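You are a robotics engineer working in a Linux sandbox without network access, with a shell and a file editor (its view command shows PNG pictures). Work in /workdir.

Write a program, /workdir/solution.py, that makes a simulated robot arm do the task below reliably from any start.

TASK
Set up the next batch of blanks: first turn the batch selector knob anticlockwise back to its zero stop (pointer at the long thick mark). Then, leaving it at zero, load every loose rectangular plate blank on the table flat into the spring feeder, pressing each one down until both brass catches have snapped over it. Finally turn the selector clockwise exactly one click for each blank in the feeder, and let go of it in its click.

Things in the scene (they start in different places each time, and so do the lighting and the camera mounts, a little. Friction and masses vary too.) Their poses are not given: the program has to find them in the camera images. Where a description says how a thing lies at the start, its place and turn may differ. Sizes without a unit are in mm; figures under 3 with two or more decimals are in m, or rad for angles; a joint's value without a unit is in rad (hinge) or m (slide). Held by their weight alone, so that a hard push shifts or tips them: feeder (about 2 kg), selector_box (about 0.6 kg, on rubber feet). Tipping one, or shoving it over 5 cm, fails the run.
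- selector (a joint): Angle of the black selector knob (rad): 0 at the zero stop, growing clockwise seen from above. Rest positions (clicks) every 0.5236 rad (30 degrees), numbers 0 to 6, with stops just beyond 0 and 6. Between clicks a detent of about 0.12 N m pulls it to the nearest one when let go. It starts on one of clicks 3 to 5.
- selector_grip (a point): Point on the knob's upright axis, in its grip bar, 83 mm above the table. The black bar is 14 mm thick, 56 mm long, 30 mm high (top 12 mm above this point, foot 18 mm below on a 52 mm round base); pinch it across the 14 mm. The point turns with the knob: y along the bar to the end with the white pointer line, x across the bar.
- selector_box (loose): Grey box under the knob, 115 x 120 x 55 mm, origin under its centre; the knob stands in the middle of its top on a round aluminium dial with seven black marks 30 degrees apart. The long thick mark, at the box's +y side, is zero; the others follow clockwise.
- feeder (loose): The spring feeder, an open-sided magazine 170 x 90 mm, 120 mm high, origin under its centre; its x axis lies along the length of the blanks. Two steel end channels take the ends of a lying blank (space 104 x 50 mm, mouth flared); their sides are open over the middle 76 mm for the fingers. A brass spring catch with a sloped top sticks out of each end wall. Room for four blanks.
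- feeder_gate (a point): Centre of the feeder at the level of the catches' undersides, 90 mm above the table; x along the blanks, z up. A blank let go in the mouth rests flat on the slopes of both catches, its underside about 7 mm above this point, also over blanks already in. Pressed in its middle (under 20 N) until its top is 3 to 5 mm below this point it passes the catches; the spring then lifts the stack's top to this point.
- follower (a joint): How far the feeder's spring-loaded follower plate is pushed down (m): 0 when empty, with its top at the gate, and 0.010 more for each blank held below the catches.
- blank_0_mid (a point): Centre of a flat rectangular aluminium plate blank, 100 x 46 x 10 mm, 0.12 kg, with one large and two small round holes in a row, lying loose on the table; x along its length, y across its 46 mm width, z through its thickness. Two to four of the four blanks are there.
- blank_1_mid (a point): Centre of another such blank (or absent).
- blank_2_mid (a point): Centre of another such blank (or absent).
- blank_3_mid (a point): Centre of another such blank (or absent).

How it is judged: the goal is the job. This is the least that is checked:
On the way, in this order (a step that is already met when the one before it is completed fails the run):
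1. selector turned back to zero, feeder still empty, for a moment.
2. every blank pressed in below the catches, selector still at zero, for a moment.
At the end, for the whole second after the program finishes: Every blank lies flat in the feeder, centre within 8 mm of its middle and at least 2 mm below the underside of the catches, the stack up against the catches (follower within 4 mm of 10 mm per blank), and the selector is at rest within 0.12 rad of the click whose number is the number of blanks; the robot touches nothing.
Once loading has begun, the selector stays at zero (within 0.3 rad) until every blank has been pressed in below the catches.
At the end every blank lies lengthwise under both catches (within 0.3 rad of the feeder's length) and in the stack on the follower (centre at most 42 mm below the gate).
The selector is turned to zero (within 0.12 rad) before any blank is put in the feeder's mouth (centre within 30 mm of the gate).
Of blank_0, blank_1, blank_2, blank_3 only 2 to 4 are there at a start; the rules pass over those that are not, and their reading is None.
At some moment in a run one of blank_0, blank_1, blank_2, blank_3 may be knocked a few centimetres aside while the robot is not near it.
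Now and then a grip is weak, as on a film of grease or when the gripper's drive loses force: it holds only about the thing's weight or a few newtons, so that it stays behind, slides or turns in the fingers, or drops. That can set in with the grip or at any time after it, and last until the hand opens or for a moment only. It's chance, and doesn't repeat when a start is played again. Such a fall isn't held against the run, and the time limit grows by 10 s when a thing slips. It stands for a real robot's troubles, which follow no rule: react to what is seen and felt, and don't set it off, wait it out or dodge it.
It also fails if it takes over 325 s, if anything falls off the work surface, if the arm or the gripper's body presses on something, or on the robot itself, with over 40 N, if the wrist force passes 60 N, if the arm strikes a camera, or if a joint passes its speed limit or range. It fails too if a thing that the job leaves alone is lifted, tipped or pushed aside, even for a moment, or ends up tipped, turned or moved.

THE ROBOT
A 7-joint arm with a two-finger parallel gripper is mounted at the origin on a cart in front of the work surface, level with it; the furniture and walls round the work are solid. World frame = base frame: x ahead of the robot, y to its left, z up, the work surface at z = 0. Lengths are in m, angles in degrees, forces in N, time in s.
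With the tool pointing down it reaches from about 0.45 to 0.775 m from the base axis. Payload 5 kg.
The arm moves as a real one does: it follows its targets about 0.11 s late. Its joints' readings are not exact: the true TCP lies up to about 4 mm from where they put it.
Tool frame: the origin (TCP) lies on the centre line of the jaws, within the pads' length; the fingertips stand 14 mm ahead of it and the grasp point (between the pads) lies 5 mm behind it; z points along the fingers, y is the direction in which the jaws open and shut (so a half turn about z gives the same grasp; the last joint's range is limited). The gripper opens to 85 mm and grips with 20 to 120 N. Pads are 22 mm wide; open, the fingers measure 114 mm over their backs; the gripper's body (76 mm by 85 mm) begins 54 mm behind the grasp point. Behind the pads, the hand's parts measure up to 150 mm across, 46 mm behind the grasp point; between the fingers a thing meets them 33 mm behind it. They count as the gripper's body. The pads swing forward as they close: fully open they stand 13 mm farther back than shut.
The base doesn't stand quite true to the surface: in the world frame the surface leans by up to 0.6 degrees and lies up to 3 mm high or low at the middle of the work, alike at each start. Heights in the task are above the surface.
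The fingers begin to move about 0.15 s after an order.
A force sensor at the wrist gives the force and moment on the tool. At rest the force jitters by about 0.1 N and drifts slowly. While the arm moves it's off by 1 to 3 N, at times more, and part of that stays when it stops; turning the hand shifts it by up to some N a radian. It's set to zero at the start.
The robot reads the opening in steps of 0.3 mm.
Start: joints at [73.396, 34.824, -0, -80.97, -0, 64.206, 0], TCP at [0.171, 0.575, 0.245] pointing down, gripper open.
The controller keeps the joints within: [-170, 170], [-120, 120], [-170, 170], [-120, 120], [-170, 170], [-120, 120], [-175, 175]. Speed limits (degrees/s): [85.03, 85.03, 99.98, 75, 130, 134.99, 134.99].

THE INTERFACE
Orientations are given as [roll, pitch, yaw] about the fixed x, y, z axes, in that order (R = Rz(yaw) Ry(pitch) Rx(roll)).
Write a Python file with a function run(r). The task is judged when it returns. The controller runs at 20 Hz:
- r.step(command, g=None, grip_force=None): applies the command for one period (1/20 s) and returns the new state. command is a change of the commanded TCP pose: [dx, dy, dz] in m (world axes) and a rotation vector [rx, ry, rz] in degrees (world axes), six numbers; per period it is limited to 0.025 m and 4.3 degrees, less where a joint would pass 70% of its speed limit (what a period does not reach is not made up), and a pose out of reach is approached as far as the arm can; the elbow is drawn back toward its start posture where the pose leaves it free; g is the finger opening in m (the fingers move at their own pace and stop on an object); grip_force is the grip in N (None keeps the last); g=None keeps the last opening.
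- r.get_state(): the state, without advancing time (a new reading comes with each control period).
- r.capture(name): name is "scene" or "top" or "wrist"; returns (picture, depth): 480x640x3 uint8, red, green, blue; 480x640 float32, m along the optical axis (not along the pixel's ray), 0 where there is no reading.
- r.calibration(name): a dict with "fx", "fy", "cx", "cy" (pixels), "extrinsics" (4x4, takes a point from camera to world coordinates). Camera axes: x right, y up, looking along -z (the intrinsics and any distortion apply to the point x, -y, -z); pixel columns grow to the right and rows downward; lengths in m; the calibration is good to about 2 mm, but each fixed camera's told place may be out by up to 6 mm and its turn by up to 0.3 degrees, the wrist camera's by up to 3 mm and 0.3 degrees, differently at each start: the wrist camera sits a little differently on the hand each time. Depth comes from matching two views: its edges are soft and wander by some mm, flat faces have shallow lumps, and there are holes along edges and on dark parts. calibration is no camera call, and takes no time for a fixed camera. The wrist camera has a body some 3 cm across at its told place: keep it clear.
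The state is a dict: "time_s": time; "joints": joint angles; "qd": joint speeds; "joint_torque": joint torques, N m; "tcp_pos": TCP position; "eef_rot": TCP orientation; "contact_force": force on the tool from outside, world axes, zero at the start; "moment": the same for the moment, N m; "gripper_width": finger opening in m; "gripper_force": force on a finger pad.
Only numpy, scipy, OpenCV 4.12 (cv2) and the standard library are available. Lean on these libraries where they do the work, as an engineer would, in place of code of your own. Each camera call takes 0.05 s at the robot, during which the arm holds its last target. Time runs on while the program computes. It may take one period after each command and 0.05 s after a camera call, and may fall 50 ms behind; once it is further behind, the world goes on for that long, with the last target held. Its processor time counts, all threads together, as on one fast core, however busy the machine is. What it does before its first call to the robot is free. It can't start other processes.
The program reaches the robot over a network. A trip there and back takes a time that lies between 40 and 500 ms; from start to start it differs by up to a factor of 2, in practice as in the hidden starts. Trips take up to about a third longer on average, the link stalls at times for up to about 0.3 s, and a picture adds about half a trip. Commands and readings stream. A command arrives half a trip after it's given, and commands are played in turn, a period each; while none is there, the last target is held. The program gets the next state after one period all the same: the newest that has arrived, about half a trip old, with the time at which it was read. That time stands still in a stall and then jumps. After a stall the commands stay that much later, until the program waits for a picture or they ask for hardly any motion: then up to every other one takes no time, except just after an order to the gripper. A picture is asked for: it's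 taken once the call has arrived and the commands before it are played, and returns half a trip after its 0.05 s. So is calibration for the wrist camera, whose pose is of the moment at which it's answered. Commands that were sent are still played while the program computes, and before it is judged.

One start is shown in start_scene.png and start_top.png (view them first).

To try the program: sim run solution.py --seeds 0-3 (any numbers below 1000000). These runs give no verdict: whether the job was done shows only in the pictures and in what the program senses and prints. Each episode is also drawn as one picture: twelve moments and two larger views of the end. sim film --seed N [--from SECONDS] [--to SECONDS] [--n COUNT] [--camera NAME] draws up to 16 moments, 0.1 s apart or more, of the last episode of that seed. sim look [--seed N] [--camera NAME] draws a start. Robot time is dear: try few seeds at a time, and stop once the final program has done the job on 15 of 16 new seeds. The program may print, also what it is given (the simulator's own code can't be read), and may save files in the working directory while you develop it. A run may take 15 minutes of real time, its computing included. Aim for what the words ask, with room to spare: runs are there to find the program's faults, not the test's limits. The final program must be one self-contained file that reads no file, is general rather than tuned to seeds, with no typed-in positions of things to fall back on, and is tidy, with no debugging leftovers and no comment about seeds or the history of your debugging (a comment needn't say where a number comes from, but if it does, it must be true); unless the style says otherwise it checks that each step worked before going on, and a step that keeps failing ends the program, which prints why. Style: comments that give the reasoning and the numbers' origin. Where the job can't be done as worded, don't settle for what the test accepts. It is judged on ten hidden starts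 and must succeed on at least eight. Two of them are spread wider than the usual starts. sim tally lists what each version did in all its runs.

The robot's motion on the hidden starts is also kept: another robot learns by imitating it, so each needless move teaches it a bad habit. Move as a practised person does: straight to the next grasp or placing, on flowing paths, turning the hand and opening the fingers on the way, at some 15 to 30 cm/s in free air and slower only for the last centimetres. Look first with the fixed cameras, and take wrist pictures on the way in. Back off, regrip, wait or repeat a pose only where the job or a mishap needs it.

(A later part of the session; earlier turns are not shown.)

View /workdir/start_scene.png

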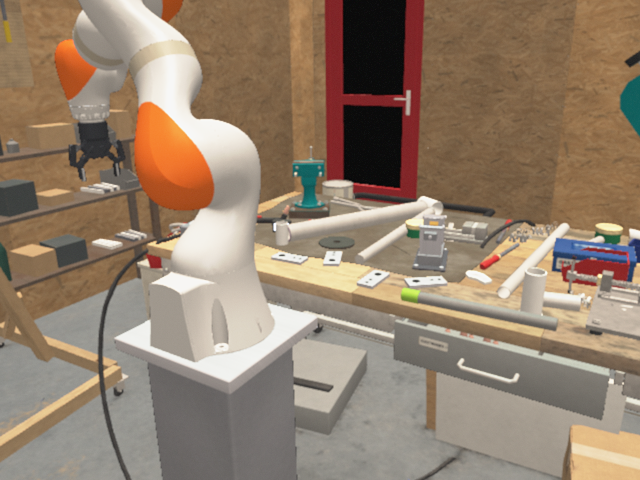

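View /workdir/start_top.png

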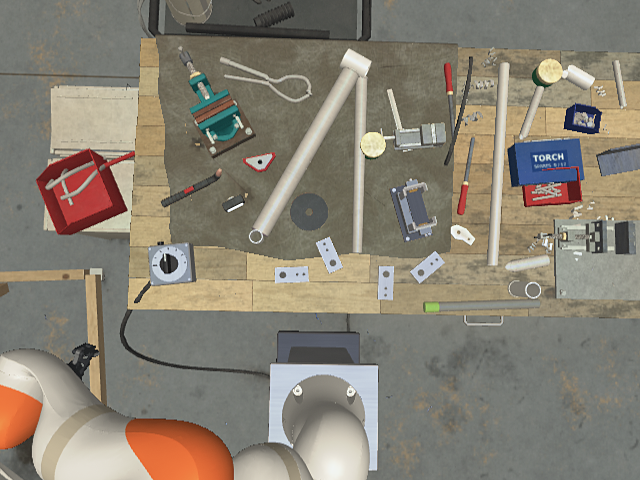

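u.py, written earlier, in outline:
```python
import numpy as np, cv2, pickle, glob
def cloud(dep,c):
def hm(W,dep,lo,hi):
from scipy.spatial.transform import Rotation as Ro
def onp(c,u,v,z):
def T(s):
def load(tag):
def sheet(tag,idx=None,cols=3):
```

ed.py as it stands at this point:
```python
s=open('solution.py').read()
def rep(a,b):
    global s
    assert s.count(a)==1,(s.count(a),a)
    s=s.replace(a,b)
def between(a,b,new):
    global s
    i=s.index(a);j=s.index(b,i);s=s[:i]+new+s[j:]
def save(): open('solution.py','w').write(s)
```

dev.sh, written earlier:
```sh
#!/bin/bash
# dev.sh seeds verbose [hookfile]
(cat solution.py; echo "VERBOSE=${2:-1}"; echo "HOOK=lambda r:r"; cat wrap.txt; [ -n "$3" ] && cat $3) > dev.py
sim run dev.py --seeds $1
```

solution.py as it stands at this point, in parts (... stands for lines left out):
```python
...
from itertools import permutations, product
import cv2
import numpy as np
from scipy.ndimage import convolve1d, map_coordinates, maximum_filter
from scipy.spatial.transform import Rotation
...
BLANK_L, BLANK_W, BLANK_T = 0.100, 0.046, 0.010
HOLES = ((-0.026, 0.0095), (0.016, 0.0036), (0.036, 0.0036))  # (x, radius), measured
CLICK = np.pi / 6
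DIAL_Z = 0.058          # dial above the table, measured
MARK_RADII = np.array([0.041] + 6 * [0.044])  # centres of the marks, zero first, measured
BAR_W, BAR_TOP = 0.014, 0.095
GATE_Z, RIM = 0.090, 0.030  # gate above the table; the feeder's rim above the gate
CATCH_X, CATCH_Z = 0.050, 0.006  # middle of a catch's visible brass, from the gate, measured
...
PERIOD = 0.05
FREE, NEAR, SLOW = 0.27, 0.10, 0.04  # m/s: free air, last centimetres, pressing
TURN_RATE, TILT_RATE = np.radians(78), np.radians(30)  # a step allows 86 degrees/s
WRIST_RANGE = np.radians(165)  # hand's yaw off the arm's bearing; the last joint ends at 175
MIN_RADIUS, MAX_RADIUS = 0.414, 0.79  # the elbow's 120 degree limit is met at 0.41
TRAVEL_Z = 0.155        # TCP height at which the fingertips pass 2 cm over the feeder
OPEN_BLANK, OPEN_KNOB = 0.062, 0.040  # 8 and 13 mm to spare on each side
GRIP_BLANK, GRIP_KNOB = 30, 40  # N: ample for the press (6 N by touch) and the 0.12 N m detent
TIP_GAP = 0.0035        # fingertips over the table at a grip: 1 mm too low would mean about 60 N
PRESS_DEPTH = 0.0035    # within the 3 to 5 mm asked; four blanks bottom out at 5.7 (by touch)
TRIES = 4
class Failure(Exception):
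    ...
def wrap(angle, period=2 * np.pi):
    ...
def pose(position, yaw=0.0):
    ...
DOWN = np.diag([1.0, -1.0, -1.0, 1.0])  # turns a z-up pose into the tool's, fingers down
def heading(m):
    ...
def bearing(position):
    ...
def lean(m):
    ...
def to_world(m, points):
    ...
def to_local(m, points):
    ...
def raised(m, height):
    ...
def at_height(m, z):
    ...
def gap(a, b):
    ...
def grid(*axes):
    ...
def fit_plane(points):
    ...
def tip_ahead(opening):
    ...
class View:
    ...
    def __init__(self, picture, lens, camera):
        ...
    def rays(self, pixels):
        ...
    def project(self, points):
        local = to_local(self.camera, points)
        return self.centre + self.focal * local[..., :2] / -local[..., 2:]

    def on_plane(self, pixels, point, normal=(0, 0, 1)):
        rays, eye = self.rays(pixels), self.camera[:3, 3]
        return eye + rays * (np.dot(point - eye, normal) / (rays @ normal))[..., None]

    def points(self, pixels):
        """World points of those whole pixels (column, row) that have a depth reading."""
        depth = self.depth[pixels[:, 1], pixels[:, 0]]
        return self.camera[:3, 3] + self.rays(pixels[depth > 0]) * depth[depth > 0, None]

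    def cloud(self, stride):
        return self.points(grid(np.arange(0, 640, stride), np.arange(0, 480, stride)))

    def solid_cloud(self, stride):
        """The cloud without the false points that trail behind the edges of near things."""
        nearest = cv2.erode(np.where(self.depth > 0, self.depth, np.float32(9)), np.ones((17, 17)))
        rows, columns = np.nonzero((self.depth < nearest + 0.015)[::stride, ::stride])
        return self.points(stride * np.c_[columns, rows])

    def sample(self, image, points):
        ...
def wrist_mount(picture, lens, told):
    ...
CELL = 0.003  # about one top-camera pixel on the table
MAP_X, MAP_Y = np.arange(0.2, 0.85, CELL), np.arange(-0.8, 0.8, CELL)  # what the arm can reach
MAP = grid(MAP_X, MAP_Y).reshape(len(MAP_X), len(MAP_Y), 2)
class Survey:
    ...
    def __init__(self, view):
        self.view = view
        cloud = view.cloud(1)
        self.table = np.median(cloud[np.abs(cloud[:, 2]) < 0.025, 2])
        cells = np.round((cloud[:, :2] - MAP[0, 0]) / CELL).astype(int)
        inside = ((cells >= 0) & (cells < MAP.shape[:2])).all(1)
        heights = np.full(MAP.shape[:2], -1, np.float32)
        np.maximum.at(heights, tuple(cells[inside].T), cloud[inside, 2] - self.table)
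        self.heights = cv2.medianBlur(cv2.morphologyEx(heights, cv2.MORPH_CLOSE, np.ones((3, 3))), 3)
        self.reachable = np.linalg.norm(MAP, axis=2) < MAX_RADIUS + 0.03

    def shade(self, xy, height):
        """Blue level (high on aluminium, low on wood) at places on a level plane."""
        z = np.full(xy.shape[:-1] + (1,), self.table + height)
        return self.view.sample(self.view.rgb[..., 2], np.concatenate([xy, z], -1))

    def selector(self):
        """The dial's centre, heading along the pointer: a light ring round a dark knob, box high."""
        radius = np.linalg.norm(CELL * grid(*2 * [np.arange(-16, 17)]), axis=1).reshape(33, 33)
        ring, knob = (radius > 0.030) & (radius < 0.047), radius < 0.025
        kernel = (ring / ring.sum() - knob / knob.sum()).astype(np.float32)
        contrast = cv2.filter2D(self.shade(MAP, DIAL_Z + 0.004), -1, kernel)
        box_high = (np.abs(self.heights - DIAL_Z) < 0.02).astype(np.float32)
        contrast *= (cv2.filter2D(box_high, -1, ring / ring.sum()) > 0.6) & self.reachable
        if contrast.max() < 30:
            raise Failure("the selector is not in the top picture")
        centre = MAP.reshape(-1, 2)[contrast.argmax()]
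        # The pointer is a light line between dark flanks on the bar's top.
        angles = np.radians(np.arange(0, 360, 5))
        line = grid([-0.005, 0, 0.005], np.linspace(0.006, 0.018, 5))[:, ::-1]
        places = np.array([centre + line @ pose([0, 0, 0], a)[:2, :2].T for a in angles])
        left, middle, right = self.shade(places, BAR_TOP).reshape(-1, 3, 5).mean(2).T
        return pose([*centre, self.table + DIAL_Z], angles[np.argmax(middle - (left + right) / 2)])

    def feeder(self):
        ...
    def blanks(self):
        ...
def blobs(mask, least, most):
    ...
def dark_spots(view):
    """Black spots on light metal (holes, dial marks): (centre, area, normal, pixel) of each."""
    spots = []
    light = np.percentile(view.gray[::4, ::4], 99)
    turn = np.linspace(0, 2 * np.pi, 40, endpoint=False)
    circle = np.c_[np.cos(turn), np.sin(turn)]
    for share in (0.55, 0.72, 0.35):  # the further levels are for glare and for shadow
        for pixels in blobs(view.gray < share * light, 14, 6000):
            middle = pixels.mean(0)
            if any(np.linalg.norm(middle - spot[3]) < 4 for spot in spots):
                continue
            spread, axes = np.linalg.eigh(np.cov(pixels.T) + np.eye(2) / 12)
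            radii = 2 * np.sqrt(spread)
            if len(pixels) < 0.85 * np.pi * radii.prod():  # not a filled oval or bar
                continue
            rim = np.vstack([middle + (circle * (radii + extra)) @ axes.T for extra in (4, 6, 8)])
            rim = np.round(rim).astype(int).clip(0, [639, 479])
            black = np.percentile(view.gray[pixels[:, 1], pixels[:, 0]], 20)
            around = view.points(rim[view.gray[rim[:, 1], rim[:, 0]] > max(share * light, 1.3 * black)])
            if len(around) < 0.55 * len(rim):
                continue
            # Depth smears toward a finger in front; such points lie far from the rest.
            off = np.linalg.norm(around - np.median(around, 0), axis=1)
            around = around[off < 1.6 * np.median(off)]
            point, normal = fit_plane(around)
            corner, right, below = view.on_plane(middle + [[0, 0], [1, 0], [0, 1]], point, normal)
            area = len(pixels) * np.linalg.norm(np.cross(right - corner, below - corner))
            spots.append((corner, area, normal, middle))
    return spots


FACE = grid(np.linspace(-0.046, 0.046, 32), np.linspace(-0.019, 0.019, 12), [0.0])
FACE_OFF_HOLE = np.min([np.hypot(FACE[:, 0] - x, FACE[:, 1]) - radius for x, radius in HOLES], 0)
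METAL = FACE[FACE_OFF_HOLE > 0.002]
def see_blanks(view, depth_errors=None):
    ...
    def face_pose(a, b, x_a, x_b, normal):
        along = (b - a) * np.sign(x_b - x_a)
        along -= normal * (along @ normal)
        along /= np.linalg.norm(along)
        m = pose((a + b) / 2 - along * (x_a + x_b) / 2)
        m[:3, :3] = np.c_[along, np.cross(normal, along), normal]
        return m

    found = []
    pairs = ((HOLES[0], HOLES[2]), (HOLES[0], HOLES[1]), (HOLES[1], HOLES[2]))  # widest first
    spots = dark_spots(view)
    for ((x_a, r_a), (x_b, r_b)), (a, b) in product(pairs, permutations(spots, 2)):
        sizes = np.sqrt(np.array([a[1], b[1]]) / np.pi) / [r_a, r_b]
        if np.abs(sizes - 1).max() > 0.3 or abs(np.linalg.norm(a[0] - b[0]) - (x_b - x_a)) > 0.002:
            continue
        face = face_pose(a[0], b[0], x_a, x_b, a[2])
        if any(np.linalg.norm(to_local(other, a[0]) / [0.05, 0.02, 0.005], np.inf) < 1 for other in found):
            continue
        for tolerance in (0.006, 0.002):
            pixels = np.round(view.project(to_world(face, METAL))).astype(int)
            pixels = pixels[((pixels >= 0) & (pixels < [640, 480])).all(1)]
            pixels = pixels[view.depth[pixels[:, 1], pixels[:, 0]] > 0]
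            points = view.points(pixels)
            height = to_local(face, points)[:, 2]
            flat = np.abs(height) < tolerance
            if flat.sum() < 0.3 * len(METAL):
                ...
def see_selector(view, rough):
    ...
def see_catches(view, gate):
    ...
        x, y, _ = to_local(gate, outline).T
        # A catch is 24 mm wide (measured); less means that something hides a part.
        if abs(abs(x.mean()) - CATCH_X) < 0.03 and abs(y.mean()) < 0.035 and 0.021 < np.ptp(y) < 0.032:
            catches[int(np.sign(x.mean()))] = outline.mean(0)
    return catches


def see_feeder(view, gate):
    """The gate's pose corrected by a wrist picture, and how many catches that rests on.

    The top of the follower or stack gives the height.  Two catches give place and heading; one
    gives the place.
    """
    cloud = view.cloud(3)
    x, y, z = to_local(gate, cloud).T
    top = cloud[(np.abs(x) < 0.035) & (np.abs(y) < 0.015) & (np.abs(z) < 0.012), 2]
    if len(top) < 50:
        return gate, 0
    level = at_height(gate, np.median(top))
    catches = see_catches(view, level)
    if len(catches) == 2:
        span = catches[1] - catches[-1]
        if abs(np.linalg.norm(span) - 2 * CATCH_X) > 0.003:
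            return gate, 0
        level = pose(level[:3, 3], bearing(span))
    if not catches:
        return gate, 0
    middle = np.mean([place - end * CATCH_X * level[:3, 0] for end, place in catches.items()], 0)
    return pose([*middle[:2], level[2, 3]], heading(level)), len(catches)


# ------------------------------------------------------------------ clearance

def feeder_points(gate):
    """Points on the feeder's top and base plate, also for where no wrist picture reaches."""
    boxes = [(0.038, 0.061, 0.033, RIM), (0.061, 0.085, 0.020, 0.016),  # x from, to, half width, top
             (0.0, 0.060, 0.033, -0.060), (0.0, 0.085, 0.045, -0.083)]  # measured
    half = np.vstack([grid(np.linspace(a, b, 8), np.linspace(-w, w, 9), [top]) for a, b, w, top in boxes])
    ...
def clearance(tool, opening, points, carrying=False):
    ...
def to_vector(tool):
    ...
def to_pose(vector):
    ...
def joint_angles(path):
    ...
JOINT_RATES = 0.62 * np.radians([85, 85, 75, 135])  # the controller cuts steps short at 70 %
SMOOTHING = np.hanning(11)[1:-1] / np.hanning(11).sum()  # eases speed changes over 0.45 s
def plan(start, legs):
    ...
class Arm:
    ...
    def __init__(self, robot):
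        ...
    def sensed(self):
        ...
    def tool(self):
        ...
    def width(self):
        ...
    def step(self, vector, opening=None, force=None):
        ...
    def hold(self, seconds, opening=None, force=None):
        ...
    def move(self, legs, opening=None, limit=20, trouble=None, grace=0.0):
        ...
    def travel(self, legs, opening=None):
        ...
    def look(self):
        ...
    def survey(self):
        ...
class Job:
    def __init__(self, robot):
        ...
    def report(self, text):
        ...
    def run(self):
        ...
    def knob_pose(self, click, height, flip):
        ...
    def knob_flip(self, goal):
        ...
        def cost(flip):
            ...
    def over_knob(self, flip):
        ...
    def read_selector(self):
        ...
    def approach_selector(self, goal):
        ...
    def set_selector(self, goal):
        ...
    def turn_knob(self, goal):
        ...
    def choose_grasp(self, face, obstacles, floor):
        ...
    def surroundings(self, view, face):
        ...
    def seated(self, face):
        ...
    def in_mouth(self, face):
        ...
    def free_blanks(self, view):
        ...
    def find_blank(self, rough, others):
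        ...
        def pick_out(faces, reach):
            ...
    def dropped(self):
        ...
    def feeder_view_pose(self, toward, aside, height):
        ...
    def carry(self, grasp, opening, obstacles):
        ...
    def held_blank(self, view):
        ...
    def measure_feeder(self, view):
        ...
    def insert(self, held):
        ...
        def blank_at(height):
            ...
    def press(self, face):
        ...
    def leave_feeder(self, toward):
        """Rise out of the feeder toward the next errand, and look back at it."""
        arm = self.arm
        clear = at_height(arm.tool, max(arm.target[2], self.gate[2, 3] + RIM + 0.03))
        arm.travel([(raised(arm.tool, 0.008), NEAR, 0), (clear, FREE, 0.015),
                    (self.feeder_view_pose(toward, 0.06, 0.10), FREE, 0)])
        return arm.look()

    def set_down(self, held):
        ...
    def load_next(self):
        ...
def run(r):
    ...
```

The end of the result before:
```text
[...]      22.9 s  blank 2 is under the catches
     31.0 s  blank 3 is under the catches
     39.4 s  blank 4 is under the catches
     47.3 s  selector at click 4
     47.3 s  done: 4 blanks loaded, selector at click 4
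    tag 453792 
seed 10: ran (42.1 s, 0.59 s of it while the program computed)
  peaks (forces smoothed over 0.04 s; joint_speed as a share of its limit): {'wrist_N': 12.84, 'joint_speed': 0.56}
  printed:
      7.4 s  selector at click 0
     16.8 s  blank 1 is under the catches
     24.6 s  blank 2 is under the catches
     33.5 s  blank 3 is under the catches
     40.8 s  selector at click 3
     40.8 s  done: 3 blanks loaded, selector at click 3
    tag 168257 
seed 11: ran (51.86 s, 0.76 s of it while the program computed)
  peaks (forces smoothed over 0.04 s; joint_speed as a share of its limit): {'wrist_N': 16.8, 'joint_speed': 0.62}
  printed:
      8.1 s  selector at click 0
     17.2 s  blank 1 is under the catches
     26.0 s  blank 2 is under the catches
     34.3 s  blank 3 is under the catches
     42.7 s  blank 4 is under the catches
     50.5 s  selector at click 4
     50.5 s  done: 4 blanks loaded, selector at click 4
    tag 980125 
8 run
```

```bash
cd /workdir; python3 -c "
from u import *
import solution as S
trace('298316',12.5,19.6,2);sheet('298316',[5,6,7])
D=load('298316')
def d(m): return np.r_[m[:3,3]*1000,np.degrees([S.heading(m),S.lean(m)])].round(2)
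g=D['V'][1];gate=S.Survey(g).feeder();gate=S.see_feeder(D['V'][5],gate)[0];print(d(gate))
for v in D['V'][5:]: print([(d(np.linalg.inv(gate)@f),S.to_local(gate,S.to_world(f,S.grid([-.05,.05],[-.023,.023],[0]))).round(4)*1000) for f in S.see_blanks(v) if S.gap(f,gate)<.1])
"; sim film --seed 7 --from 13 --to 19.5 --n 16 --camera wrist
```

View /workdir/m.png

```text
12.54 [ 618.6 -137.3  193.7] -0.9 [566.5 -54.4 193.7] 12.1 [-0.2 -1.5 -2.1] [-0.02  0.   -0.  ] 45.1 30.9
12.63 [ 630.4 -155.8  193.7] -3.8 [579.7 -75.3 193.7] 8.8 [ 0.5  0.3 -2.3] [-0.03  0.01 -0.01] 45.1 30.9
12.73 [ 637.  -166.3  193.7] -5.5 [594.1 -98.2 193.7] 5.2 [-0.2 -1.2 -1.6] [-0.03  0.   -0.01] 45.1 30.9
12.84 [ 638.9 -169.4  193.7] -6.0 [ 609.8 -122.8  193.7] 1.3 [-0.4 -0.3 -0.8] [-0.04 -0.   -0.  ] 45.1 30.9
12.93 [ 639.  -169.5  193.7] -6.0 [ 622.  -142.3  193.7] -1.7 [-0.7 -1.3 -0.7] [-0.09 -0.03 -0.01] 45.1 30.9
13.37 [ 639.1 -169.7  193.6] -6.0 [ 639.  -169.6  193.6] -6.0 [-0.2 -1.3 -1.3] [-0.03  0.01 -0.  ] 45.1 30.9
13.48 [ 639.8 -172.3  192.1] -6.1 [ 639.  -169.6  193.5] -6.0 [-0.4 -0.9 -1.3] [-0.01  0.02 -0.  ] 45.1 30.9
13.57 [ 642.2 -180.8  187.3] -6.5 [ 639.4 -170.7  193. ] -6.0 [-0.5 -0.4 -1.1] [ 0.03  0.03 -0.01] 45.1 30.9
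13.68 [ 646.1 -195.1  179.3] -7.0 [ 641.4 -177.4  189.2] -6.3 [-0.8 -0.4 -0.7] [ 0.07  0.04 -0.  ] 45.1 30.9
13.78 [ 650.8 -211.9  169.8] -7.7 [ 644.7 -189.2  182.5] -6.8 [-0.3 -1.2 -1.2] [-0.03  0.02 -0.01] 45.1 30.9
13.88 [ 655.3 -228.2  159.7] -8.4 [ 648.8 -204.1  174.3] -7.4 [-0.9 -0.3 -1.7] [-0.    0.02 -0.01] 45.1 30.9
13.97 [ 658.9 -241.2  148. ] -8.9 [ 653.  -219.1  165.4] -8.0 [ 0.2 -1.3 -1.6] [-0.05 -0.   -0.01] 45.1 30.9
14.08 [ 660.9 -248.2  135.6] -9.2 [ 657.3 -235.1  153.6] -8.6 [-0.4 -2.2 -0.7] [-0.11 -0.01 -0.01] 45.1 30.9
14.18 [ 661.4 -250.1  124.9] -9.2 [ 659.9 -244.9  141.5] -9.0 [-0.2 -2.6 -0.9] [-0.13 -0.01 -0.01] 45.1 30.9
14.28 [ 661.5 -250.2  117.5] -9.2 [ 661.  -249.2  129.9] -9.2 [-0.3 -1.6 -2. ] [-0.08 -0.   -0.01] 45.1 30.9
14.38 [ 661.5 -250.2  112.5] -9.2 [ 661.3 -250.1  121. ] -9.2 [ 0.  -1.  -2.3] [-0.04  0.01 -0.01] 45.1 30.9
14.47 [ 661.5 -250.2  108.4] -9.2 [ 661.3 -250.1  115.2] -9.2 [-0.6 -1.3 -2. ] [-0.03  0.01 -0.01] 45.1 30.9
14.57 [ 661.5 -250.2  104.4] -9.2 [ 661.4 -250.2  110.7] -9.2 [-0.2 -0.9  0.6] [-0.04  0.01 -0.02] 45.1 30.9
14.68 [ 661.5 -250.2  100.4] -9.2 [ 661.5 -250.2  106.4] -9.2 [-0.5 -1.1 -0.6] [-0.05  0.01 -0.02] 45.1 30.8
14.78 [ 661.5 -250.2   96.5] -9.2 [ 661.5 -250.2  102.4] -9.2 [-0.5 -0.6  3.4] [ 0.06  0.02 -0.02] 45.1 32.4
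14.88 [ 661.5 -250.2   93.2] -9.2 [ 661.6 -250.2   98.9] -9.2 [-0.2 -0.5  4. ] [ 0.07 -0.01 -0.02] 45.1 34.8
14.98 [ 661.5 -250.2   91.3] -9.2 [ 661.6 -250.2   94.9] -9.2 [-0.3 -1.   3.9] [ 0.1  -0.02 -0.02] 45.1 36.8
15.07 [ 661.5 -250.2   90.7] -9.2 [ 661.5 -250.2   92.6] -9.2 [ 0.  -0.6  3.8] [ 0.1  -0.02 -0.01] 45.1 37.9
15.18 [ 661.5 -250.2   90.7] -9.2 [ 661.6 -250.2   91.2] -9.2 [-0.2 -0.4  3.8] [ 0.12 -0.01 -0.02] 45.1 38.6
15.22 [ 661.5 -250.2   90.7] -9.2 [ 661.6 -250.2   91.1] -9.2 [-0.  -0.4  3.9] [ 0.13  0.   -0.02] 45.1 38.7
15.38 [ 661.5 -250.2   90.7] -9.2 [ 661.6 -250.2   90.9] -9.2 [-0.6 -0.3  4.2] [ 0.15  0.06 -0.02] 45.1 38.8
15.48 [ 661.5 -250.2   90.8] -9.2 [ 661.6 -250.1   90.9] -9.2 [ 0.1 -1.   0.6] [-0.03 -0.01 -0.01] 46.5 0.0
15.57 [ 661.5 -250.2   92.8] -9.2 [ 661.5 -250.1   90.8] -9.2 [-0.5 -1.3 -0. ] [-0.04  0.01 -0.02] 59.4 0.0
15.68 [ 661.4 -250.2  101.5] -9.2 [ 661.4 -250.2   91.1] -9.2 [-0.4 -1.2 -0.7] [-0.03  0.01 -0.01] 62.0 0.0
15.78 [ 660.5 -251.   119.4] -9.2 [ 661.3 -250.1   94.1] -9.2 [ 0.4 -1.3 -1.6] [-0.03  0.01 -0.01] 62.0 0.0
15.88 [ 655.7 -255.   141.8] -9.2 [ 661.1 -250.2  104. ] -9.2 [ 0.2 -0.5 -1.7] [-0.02  0.   -0.01] 62.0 0.0
15.97 [ 644.9 -264.1  162.1] -9.2 [ 659.7 -251.5  122.3] -9.2 [-0.8  0.1 -0.5] [ 0.01 -0.04 -0.01] 62.0 0.0
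16.07 [ 631.6 -275.2  177.1] -9.2 [ 654.1 -256.3  144. ] -9.2 [ 0.5 -0.6  0.6] [ 0.02 -0.06 -0.01] 62.0 0.0
16.18 [ 622.3 -283.   185.9] -9.2 [ 642.2 -266.5  164.8] -9.2 [ 0.2 -1.1  1.2] [-0.02 -0.02 -0.01] 62.0 0.0
16.27 [ 619.  -285.7  189. ] -9.2 [ 631.  -276.   177.7] -9.2 [-0.9 -1.5  0.8] [-0.08  0.06 -0.01] 62.0 0.0
16.37 [ 618.6 -286.   189.4] -9.1 [ 623.1 -282.6  185.5] -9.2 [-2.  -2.3  0.4] [-0.09  0.07 -0.01] 62.0 0.0
16.48 [ 618.6 -286.   189.4] -9.1 [ 619.4 -285.7  188.9] -9.2 [-0.7 -1.8  0.4] [-0.06  0.04 -0.01] 62.0 0.0
16.75 [ 619.3 -285.4  188.8] -9.1 [ 618.6 -286.   189.4] -9.2 [-0.3 -1.2 -0.2] [-0.03  0.01 -0.01] 62.0 0.0
16.85 [ 623.4 -281.9  185.8] -9.1 [ 619.2 -285.6  189.1] -9.1 [-0.7 -1.7  0.3] [-0.05  0.03 -0.01] 61.4 0.0
16.94 [ 632.4 -274.   179. ] -9.1 [ 621.5 -283.7  187.3] -9.2 [-1.6 -2.   0.9] [-0.08  0.07 -0.01] 48.8 0.0
17.05 [ 644.2 -263.7  169. ] -9.1 [ 629.1 -277.2  181.8] -9.2 [-1.2 -1.4  0.5] [-0.08  0.05 -0.01] 32.4 0.0
17.14 [ 653.8 -255.3  156.9] -9.1 [ 638.8 -268.7  173.8] -9.2 [-0.3 -1.2  1.2] [-0.03  0.01 -0.01] 18.7 0.0
17.25 [ 658.7 -251.   144.4] -9.1 [ 649.7 -258.9  162.4] -9.1 [ 0.8 -1.   1. ] [-0.   -0.03 -0.  ] 2.6 0.0
17.35 [ 659.9 -250.   133.1] -9.1 [ 656.4 -253.   150.4] -9.1 [ 1.2 -0.4  0.3] [ 0.01 -0.04 -0.01] 0.0 0.0
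17.44 [ 659.9 -249.9  124.1] -9.1 [ 659.1 -250.5  139.4] -9.1 [ 0.2 -1.2 -0.6] [-0.01 -0.02 -0.02] 0.0 0.0
17.55 [ 659.9 -249.9  117.4] -9.1 [ 659.8 -250.   128.4] -9.1 [-0.2 -0.8 -0.7] [-0.04 -0.   -0.01] 0.0 0.0
17.64 [ 659.9 -249.9  112.6] -9.1 [ 659.9 -249.9  121.2] -9.1 [ 0.1 -1.4 -0.5] [-0.03  0.   -0.02] 0.0 0.0
17.75 [ 659.9 -249.9  108.6] -9.1 [ 659.9 -249.9  114.9] -9.1 [-0.  -0.9 -0.2] [-0.03  0.01 -0.01] 0.0 0.0
17.84 [ 659.9 -249.9  104.7] -9.1 [ 659.9 -249.9  111. ] -9.1 [-1.  -0.9  3.1] [ 0.05  0.18 -0.01] 0.0 1.9
17.95 [ 659.9 -249.9  101.7] -9.1 [ 659.9 -249.9  106.7] -9.2 [-0.5 -0.5  4.2] [ 0.07  0.19 -0.01] 0.0 2.1
18.05 [ 659.9 -249.9  100.2] -9.1 [ 659.9 -249.9  103.3] -9.2 [-0.6 -0.8  4.1] [ 0.07  0.17 -0.01] 0.0 2.0
18.14 [ 659.9 -249.9   99.9] -9.1 [ 659.9 -249.9  101.3] -9.1 [-1.1 -0.5  3.6] [ 0.08  0.17 -0.01] 0.0 2.1
18.25 [ 659.9 -249.9   99.9] -9.1 [ 660.  -249.9  100.3] -9.1 [-1.  -0.7  4.2] [ 0.1   0.2  -0.01] 0.0 2.1
18.34 [ 659.9 -249.9  100. ] -9.1 [ 660.  -249.9  100.1] -9.1 [-1.2 -0.6  4.3] [ 0.09  0.19 -0.01] 0.0 2.1
18.45 [ 659.9 -249.9  102. ] -9.1 [ 660.  -249.9  100.2] -9.1 [-1.1 -0.8  3.7] [ 0.07  0.17 -0.01] 0.0 1.9
18.54 [ 659.8 -250.   110.6] -9.1 [ 659.9 -249.9  101. ] -9.1 [-0.5 -0.8  2.9] [ 0.03  0.06 -0.01] 0.0 1.8
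18.64 [ 658.  -251.6  128.1] -9.1 [ 659.8 -249.9  105.7] -9.1 [ 0.2 -0.9 -2.1] [-0.02  0.01 -0.01] 0.0 0.0
18.74 [ 651.4 -257.4  149.3] -9.1 [ 658.9 -250.5  118.3] -9.1 [ 0.3 -1.  -2.1] [-0.   -0.03 -0.01] 0.0 0.0
18.85 [ 639.4 -267.9  168. ] -9.1 [ 654.5 -254.5  139.3] -9.1 [ 2.6 -0.   1.6] [ 0.03 -0.06 -0.01] 0.0 0.0
18.94 [ 627.3 -278.5  181. ] -9.1 [ 646.1 -262.   157.7] -9.1 [-0.1 -0.4  2.1] [-0.   -0.03 -0.01] 0.0 0.0
19.04 [ 620.5 -284.4  187.6] -9.1 [ 634.1 -272.9  173.8] -9.1 [-0.3 -1.6  0.6] [-0.05  0.04 -0.01] 0.0 0.0
19.14 [ 618.7 -286.   189.3] -9.1 [ 624.5 -281.3  184. ] -9.2 [-0.  -2.8  0.6] [-0.09  0.07 -0.02] 0.0 0.0
19.24 [ 618.6 -286.   189.4] -9.1 [ 620.  -285.3  188.4] -9.2 [-0.8 -1.8  0.8] [-0.06  0.05 -0.01] 0.0 0.0
[ 661.87 -250.25   89.31   -9.15    0.  ]
[(array([-35.11,  76.12,  99.36,   3.25,   0.12]), array([[-83.7,  50.3,  99.4],
       [-86.3,  96.2,  99.5],
       [ 16.1,  56. ,  99.3],
       [ 13.5, 101.9,  99.3]]))]
[(array([-0.61,  0.07,  9.63, -0.17,  0.59]), array([[-50.7, -22.8,  10.2],
       [-50.5,  23.2,  10.1],
       [ 49.3, -23.1,   9.2],
       [ 49.5,  22.9,   9.1]]))]
[(array([-0.59, -0.  , -0.4 , -0.14,  0.6 ]), array([[-50.6, -22.9,   0.2],
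       [-50.5,  23.1,   0. ],
       [ 49.4, -23.1,  -0.8],
       [ 49.5,  22.9,  -1. ]])), (array([-14.97, -22.91,  -7.08,   5.91,  86.36]), array([[-28.4, -26.6,  46.2],
       [-64.2, -25.7,  17.3],
       [ 34.3, -20.1, -31.5],
       [ -1.5, -19.2, -60.3]]))]
picture: /workdir/pics/part_1_7.png
```

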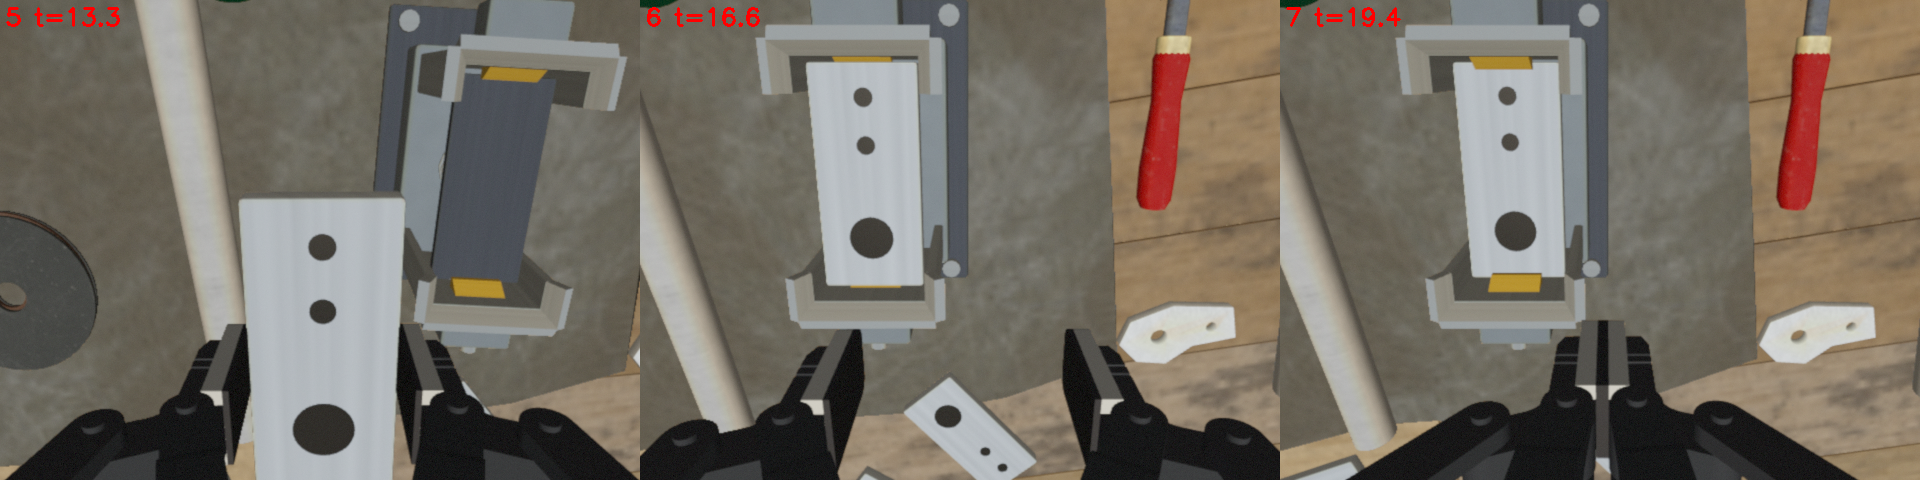

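```bash
cd /workdir; python3 - <<'E'
from ed import *
rep("""            point, normal = fit_plane(around)
""","""            point, normal = fit_plane(around)
            if not view.faces(point, normal):
                continue
""")
rep("""            if flat.sum() < 0.3 * len(METAL):""","""            if flat.sum() < 0.3 * len(METAL) or not view.faces(face[:3, 3], face[:3, 2]):""")
rep("""    def points(self, pixels):""","""    def faces(self, point, normal):
        \"\"\"Whether a plane is turned to the camera.  Depth smeared over an edge fakes edge-on ones.\"\"\"
        sight = self.camera[:3, 3] - point
        return sight @ normal > 0.35 * np.linalg.norm(sight)

    def points(self, pixels):""")
rep("""                    (self.feeder_view_pose(toward, 0.06, 0.10), FREE, 0)])""","""                    (self.feeder_view_pose(toward, 0.06, 0.10), FREE, 0)], OPEN_BLANK)""")
save()
E
cat > drop.txt <<'E'
class _Drop:
    """dev only: lets go of each blank once, somewhere on its way"""
    def __init__(s,r): s.r=r;s.n=None;s.done=-1;s.rng=np.random.default_rng(int(abs(r.calibration('top')['extrinsics'][0,3])*1e8)+SALT);s.job=None;s.open=0
    def __getattr__(s,n): return getattr(s.r,n)
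    def step(s,c,g=None,f=None):
        job=JOB[0]
        if g is not None: s.n=None;s.open=0
        if g is not None and abs(g-(BLANK_W-.016))<1e-6 and s.done<job.loaded:
            s.n=s.rng.uniform(*RANGE)
        elif s.n is not None and job.arm.target[2]>.06 and gap(job.arm.tool,job.gate)<s.n:
            print('   DROP at',_d(np.linalg.inv(job.gate)@job.arm.tool));s.n=None;s.open=3;s.done=job.loaded;g=.052
        elif s.open:
            s.open-=1;g=.052 if s.open else .03
        return s.r.step(c,g,f)
HOOK=_Drop;JOB=[];SALT=0;RANGE=(.01,.22)
_ji=Job.__init__
def _j(s,r): JOB.append(s);_ji(s,r)
Job.__init__=_j
E
./dev.sh 27-28 0 drop.txt | grep -v drawn; ./dev.sh 31 0 drop.txt;  ./dev.sh 37 0 drop.txt
```

```text
seed 27: ran (17.27 s, 0.38 s of it while the program computed)
  peaks (forces smoothed over 0.04 s; joint_speed as a share of its limit): {'wrist_N': 13.4, 'joint_speed': 0.5}
  printed:
      7.2 s  selector at click 0
    Stopped: cannot make out the feeder's catches
    tag 941385 
seed 28: ran (14.82 s, 0.24 s of it while the program computed)
  peaks (forces smoothed over 0.04 s; joint_speed as a share of its limit): {'wrist_N': 11.89, 'joint_speed': 0.57}
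  printed:
      6.7 s  selector at click 0
       DROP at [-117.5  137.6  100.    11.     0. ]
     12.7 s  fetching the blank: slipped
    Stopped: no room for the fingers round the blank at [ 0.65 -0.16  0.01]
    tag 435152 
2 run
seed 31: ran (19.0 s, 0.45 s of it while the program computed)
  peaks (forces smoothed over 0.04 s; joint_speed as a share of its limit): {'wrist_N': 10.78, 'joint_speed': 0.51}
  printed:
      8.1 s  selector at click 0
       DROP at [-29.2  74.   95.1   0.6   0. ]
     14.6 s  inserting: slipped
    Stopped: no room for the fingers round the blank at [ 0.62 -0.14  0.01]
    tag 313355 
seed 31 drawn, picture: /workdir/pics/film_27_31.png
1 run
seed 37: ran (14.95 s, 0.65 s of it while the program computed)
  peaks (forces smoothed over 0.04 s; joint_speed as a share of its limit): {'wrist_N': 12.64, 'joint_speed': 0.53}
  printed:
      7.1 s  selector at click 0
       DROP at [-49.7 106.7 100.    0.5   0. ]
     12.7 s  the blank is not in the hand
    Stopped: no room for the fingers round the blank at [ 0.62 -0.23  0.01]
    tag 757660 
seed 37 drawn, picture: /workdir/pics/film_28_37.png
1 run
```

```bash
cd /workdir; python3 -c "
from u import *
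ims=[]
for t,idx in (('941385',[5,6,8]),('435152',[-1]),('313355',[-1]),('757660',[-1])):
    D=pickle.load(open('data/r%s.pkl'%t,'rb'));ims+=[D['pics'][i][1][0][...,::-1] for i in idx]
cv2.imwrite('m.png',np.vstack([np.hstack(ims[:3]),np.hstack(ims[3:])]))
import solution as S
D=load('941385');g=S.Survey(D['V'][1]).feeder();print(g[:3,3],S.heading(g))
for v in D['V'][5:]: print(S.see_catches(v,g),S.see_feeder(v,g)[1])
"
```

View /workdir/m.png

```text
[ 0.635      -0.197       0.10413117] -0.10471975511965978
{1: array([ 0.677106  , -0.199534  ,  0.11013117]), -1: array([ 0.58417097, -0.1900516 ,  0.11013117])} 2
{1: array([ 0.67708131, -0.19994132,  0.11013117]), -1: array([ 0.58332663, -0.19036597,  0.11013117])} 2
{1: array([ 0.6770932 , -0.20088415,  0.11013117]), -1: array([ 0.58288291, -0.19094114,  0.11013117])} 2
{1: array([ 0.67689593, -0.20093448,  0.11013117]), -1: array([ 0.58224299, -0.19119163,  0.11013117])} 2
{1: array([ 0.67699432, -0.20135254,  0.11013117]), -1: array([ 0.58194628, -0.19161056,  0.11013117])} 2
```

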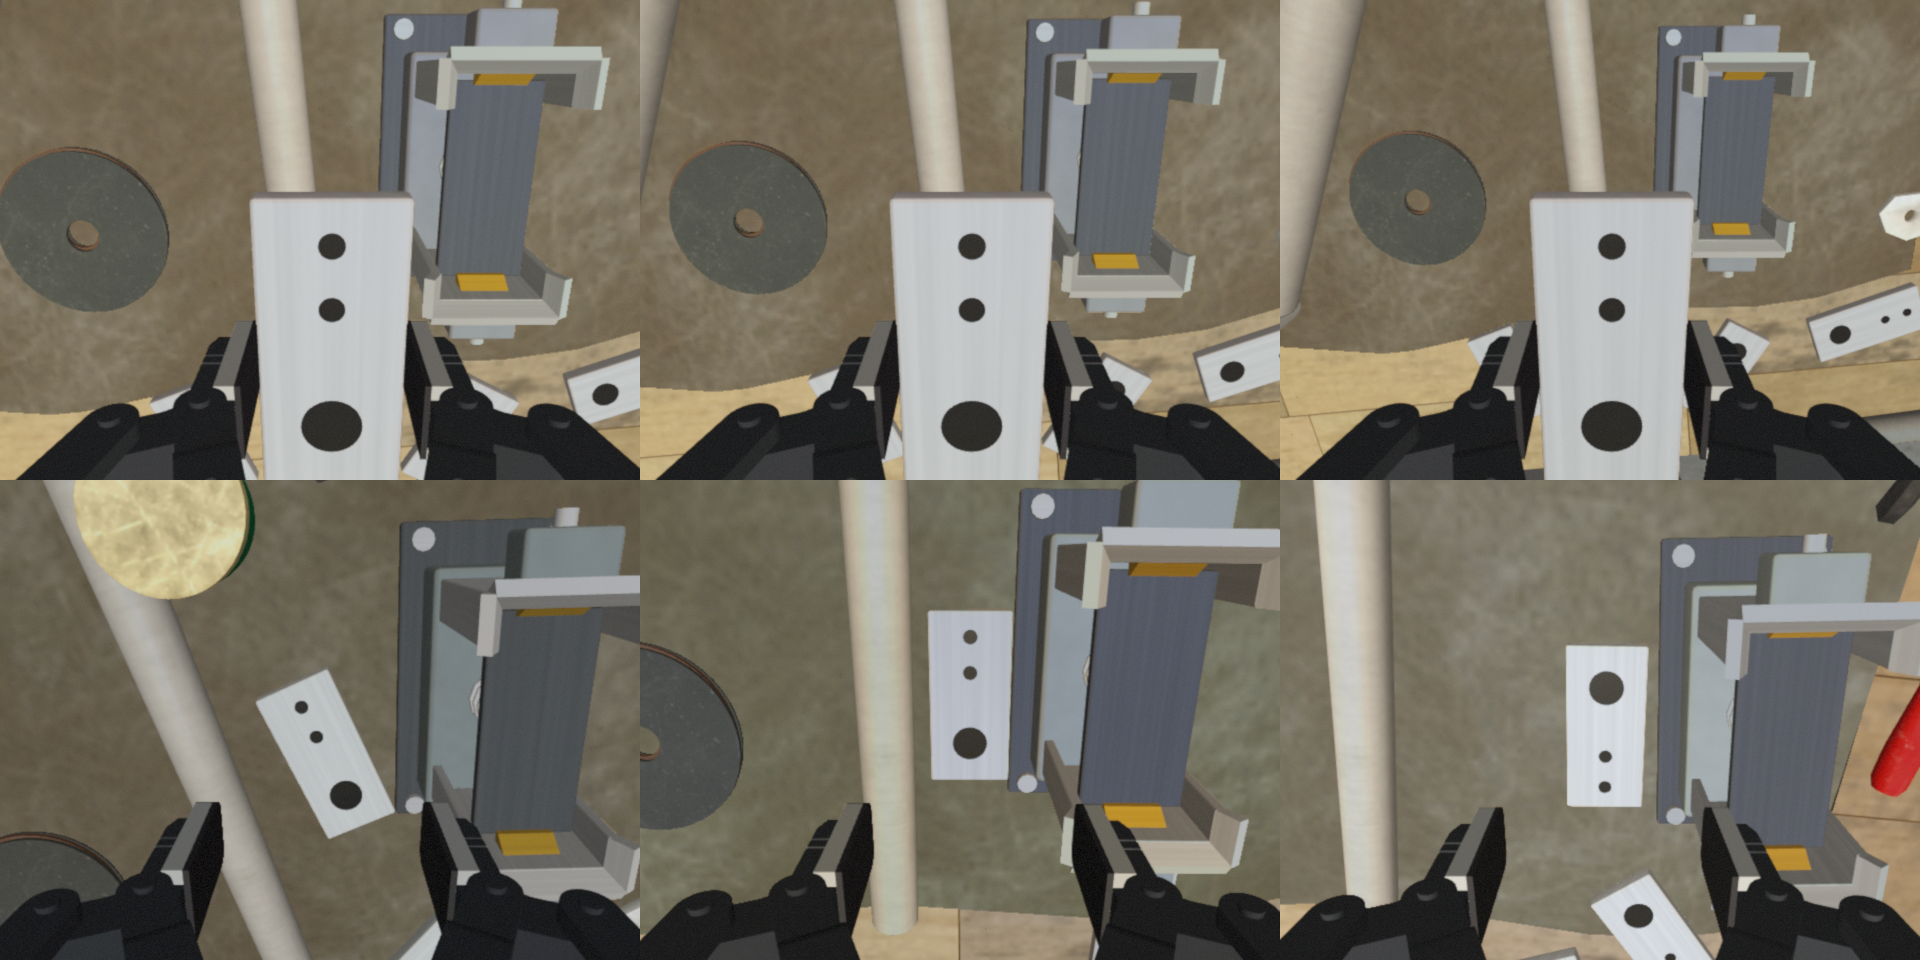

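```bash
cd /workdir; python3 - <<'E'
from ed import *
between("        self.view = view\n        cloud = view.cloud(1)","        cells = np.round((cloud","""        self.view = view
        # The depth's scale is out by up to 1 %, which is more than the table is off z = 0.
        cloud, eye = view.cloud(1), view.camera[:3, 3]
        table = np.median(cloud[np.abs(cloud[:, 2]) < 0.035, 2])
        cloud = eye + (cloud - eye) * eye[2] / (eye[2] - table)
""")
rep("cloud[inside, 2] - self.table)","cloud[inside, 2])")
s2=None
import ed
ed.s=ed.s.replace("self.table + ","")
between("def see_feeder(view, gate):","# ------------------------------------------------------------------ clearance",'''def feeder_heading(view, gate):
    """The feeder's heading from its straight edges, which nearly all run along or across it."""
    lines = cv2.createLineSegmentDetector().detect(view.gray)[0].reshape(-1, 2, 2)
    # Cast onto a level plane, a level edge keeps its direction whatever its height.
    ends = to_local(gate, view.on_plane(lines, gate[:3, 3]))
    along = ends[:, 1] - ends[:, 0]
    length = np.linalg.norm(along, axis=1)
    skew = wrap(np.arctan2(along[:, 1], along[:, 0]), np.pi / 2)
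    # Edges of the hand and of the blank in it have something close to the camera beside them.
    nearest = view.sample(view.nearest(), view.on_plane(lines.mean(1), gate[:3, 3]))
    keep = ((np.abs(ends[..., :2]) < [0.09, 0.045]).all((1, 2)) & (length > 0.012)
            & (np.abs(skew) < np.radians(12)) & (nearest > HAND_DEPTH))
    skew, weight = skew[keep], length[keep] ** 2
    if not len(skew):
        return None
    alike = np.abs(skew[:, None] - skew) < np.radians(1)
    best = alike[np.argmax(alike @ weight)]
    return heading(gate) + np.average(skew[best], weights=weight[best]) if best.sum() >= 3 else None


def see_feeder(view, gate):
    """The gate's pose corrected by a wrist picture, or None.

    The top of the follower or stack gives the height, and the catches give the place.  With a
    blank in the hand only the far one shows; the heading then comes from the feeder's edges.
    """
    cloud = view.cloud(3)
    x, y, z = to_local(gate, cloud).T
    top = cloud[(np.abs(x) < 0.035) & (np.abs(y) < 0.015) & (np.abs(z) < 0.014), 2]
    if len(top) < 50:
        return None
    gate = at_height(gate, np.median(top))
    catches = see_catches(view, gate)
    if len(catches) == 2 and abs(np.linalg.norm(catches[1] - catches[-1]) - 2 * CATCH_X) < 0.003:
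        yaw = bearing(catches[1] - catches[-1])
    else:
        yaw = feeder_heading(view, gate) if len(catches) == 1 else None
    if yaw is None:
        return None
    axis = pose([0, 0, 0], yaw)[:3, 0]
    middle = np.mean([place - end * CATCH_X * axis for end, place in catches.items()], 0)
    return pose([*middle[:2], gate[2, 3]], yaw)


''')
rep("""        nearest = cv2.erode(np.where(self.depth > 0, self.depth, np.float32(9)), np.ones((17, 17)))
        rows, columns = np.nonzero((self.depth < nearest + 0.015)[::stride, ::stride])
""","""        rows, columns = np.nonzero((self.depth < self.nearest() + 0.015)[::stride, ::stride])
""")
rep("""    def solid_cloud(self, stride):""","""    def nearest(self):
        \"\"\"The least depth within 8 pixels, which is as far as an edge smears.\"\"\"
        return cv2.erode(np.where(self.depth > 0, self.depth, np.float32(9)), np.ones((17, 17)))

    def solid_cloud(self, stride):""")
rep("TRIES = 4\n","HAND_DEPTH = 0.165      # the fingertips, and most of a blank in them, are nearer the wrist camera\nTRIES = 4\n")
save()
E
cat > t3.py <<'E'
from u import *
import solution as S,time,os
def d(m): return np.r_[m[:3,3]*1000,np.degrees([S.heading(m)])].round(2)
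np.set_printoptions(suppress=True,linewidth=170)
for f in sorted(glob.glob('data/r*')):
    D=load(f[6:12]);top=S.Survey(D['V'][1]).feeder();ref=None;res=[]
    for v,p in zip(D['V'],D['pics']):
        if p[0]!='wrist' or S.gap(T(p[2]),top)>.11 or p[2]['tcp_pos'][2]<.16: continue
        t=time.process_time();g=S.see_feeder(v,top);t=time.process_time()-t
        if g is None: res.append('None');continue
        n=len(S.see_catches(v,g))
        if ref is None: ref=g;print(f[6:12],'top err',d(np.linalg.inv(ref)@top))
        h=S.feeder_heading(v,S.at_height(top,g[2,3]))
        res.append((n,*d(np.linalg.inv(ref)@g).round(1).tolist(),h and round(float(np.degrees(h-S.heading(ref))),2)))
    print('   ',res[:6])
print(t)
E
python3 t3.py
```

```text
168257 top err [ 3.06  4.85 -0.91 -0.15]
    [(2, -0.0, 0.0, 0.0, -0.0, -0.09), (2, -1.0, -0.7, 0.0, -0.4, -0.2), (1, -0.9, -0.1, -0.1, -0.4, -0.36), (2, -0.4, 0.0, -0.2, 0.0, -0.15), (1, -0.8, -0.0, -0.2, -0.5, -0.5), (2, -0.4, -0.0, -0.2, -0.1, -0.04)]
228572 top err [ 3.05 10.03  0.1  -3.78]
    [(2, 0.0, 0.0, 0.0, -0.0, -0.34), (2, -0.4, -0.0, -0.1, -0.5, -0.34), (1, -0.4, 0.2, -0.1, -0.5, -0.53), (2, -0.2, 0.2, -0.3, -0.2, -0.34), (1, -0.4, 0.4, -0.3, -0.4, -0.43), (2, -0.2, 0.2, -0.2, -0.3, -0.22)]
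253564 top err [ 7.75  2.18  0.59 -1.47]
    [(2, 0.0, -0.0, 0.0, -0.0, -0.16), (2, -0.4, 0.0, 0.2, -0.4, -0.13), (1, -0.2, -0.0, 0.1, -0.3, -0.28), (2, -0.2, 0.0, -0.1, -0.2, -0.25), (1, -0.1, 0.1, -0.1, -0.2, -0.24), (2, -0.2, -0.1, -0.2, -0.1, -0.13)]
298316 top err [5.69 3.2  0.7  3.15]
    [(2, 0.0, -0.0, 0.0, 0.0, -0.15), (1, 0.4, -1.9, 9.6, -0.1, -0.12), (2, -0.9, 0.4, -0.4, -0.3, -0.15)]
313355 top err [ 6.15  5.34 -0.6   0.7 ]
    [(2, 0.0, 0.0, 0.0, -0.0, -0.24), (2, -0.7, -0.2, -0.6, -0.3, -0.15), (2, -0.8, -0.2, -0.4, -0.2, -0.03)]
394547 top err [ 4.91 -3.33  0.16 -2.91]
    [(2, 0.0, 0.0, 0.0, -0.0, -0.09), (2, -0.0, 0.1, -0.1, -0.0, 0.02), (1, 0.0, -0.4, -0.1, -0.1, -0.14), (2, 0.0, 0.1, -0.1, 0.0, -0.02)]
414990 top err [-4.76  7.58  0.11  2.31]
    [(2, -0.0, 0.0, 0.0, 0.0, -0.09), (2, -0.6, 0.1, -0.5, -0.4, -0.18), (1, -0.4, 0.3, -0.4, -0.1, -0.1), (2, -0.7, -0.1, -0.5, -0.5, -0.32), (1, -0.3, 0.1, -0.3, -0.3, -0.34), (2, -0.3, 0.1, -0.0, 0.1, -0.24)]
    []
453792 top err [10.63  2.87 -1.06 -3.7 ]
    [(2, 0.0, 0.0, 0.0, -0.0, -0.19), (2, -0.5, -0.1, -0.3, -0.1, -0.05), (1, -0.7, -0.2, -0.6, -0.0, -0.04), (2, -0.5, -0.2, -0.6, -0.1, -0.1), (1, -0.7, -0.2, -0.3, -0.2, -0.18), (2, 0.0, 0.2, -0.1, -0.1, -0.12)]
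559302 top err [ 3.99  0.8   0.59 -1.65]
    [(2, -0.0, 0.0, 0.0, -0.0, -0.17), (2, -0.2, 0.1, -0.3, -0.3, -0.14), (1, 0.1, -0.3, -0.1, -0.2, -0.18), (2, -0.1, -0.0, -0.1, 0.1, -0.16)]
757660 top err [ 7.76  0.76 -0.44 -1.38]
    [(2, 0.0, 0.0, 0.0, 0.0, -0.3)]
772032 top err [4.12 2.54 1.75 1.28]
    [(2, 0.0, -0.0, 0.0, 0.0, -0.15), (2, -0.5, 0.5, -0.3, -0.2, -0.1), (1, 0.2, 0.5, -0.2, -0.1, -0.13), (2, -0.5, 0.4, -0.1, -0.1, -0.15), (1, -0.1, 0.6, -0.4, -0.2, -0.17), (2, -0.3, 0.2, -0.2, -0.0, -0.19)]
791356 top err [ 4.96 -7.86 -1.03 -4.2 ]
    [(2, 0.0, 0.0, 0.0, -0.0, -0.21), (2, -0.1, 0.3, -0.1, -0.1, -0.14), (1, -0.6, -0.2, -0.3, -0.2, -0.21), (2, -0.1, 0.2, -0.1, -0.1, -0.19), (1, -0.6, -0.3, -0.4, -0.2, -0.22), (2, -0.1, 0.2, -0.1, -0.1, -0.12)]
872485 top err [ 5.85  5.8  -2.06 -4.24]
    [(2, -0.0, 0.0, 0.0, 0.0, -0.29), (2, -0.7, -0.8, -0.6, -0.2, -0.18), (1, -1.0, -0.5, -0.9, -0.1, -0.06), (2, -1.1, -1.1, -0.9, -0.4, -0.2), (1, -1.0, -0.6, -0.6, -0.3, -0.32), (2, -0.2, -0.0, -0.3, -0.0, -0.23)]
941385 top err [10.84 -0.16 -1.31 -0.17]
    [(2, 0.0, 0.0, 0.0, 0.0, -0.16), (2, -0.1, -0.2, 0.0, -0.0, -0.12), (2, 0.1, -0.5, 0.1, -0.2, -0.16), (2, -0.1, -0.4, 0.1, -0.0, -0.14), (2, 0.0, -0.5, 0.1, -0.0, -0.17)]
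980125 top err [-0.3   0.29  0.13 -2.3 ]
    [(2, 0.0, 0.0, 0.0, 0.0, -0.28), (2, -1.3, 0.1, -0.8, -0.4, -0.27), (1, -0.8, 0.1, -0.6, -0.1, -0.07), (2, -1.5, 0.1, -0.8, -0.5, -0.42), (1, -0.7, 0.4, -0.6, -0.2, -0.23), (2, -0.3, 0.2, -0.2, -0.1, -0.33)]
0.007432992000000027
```

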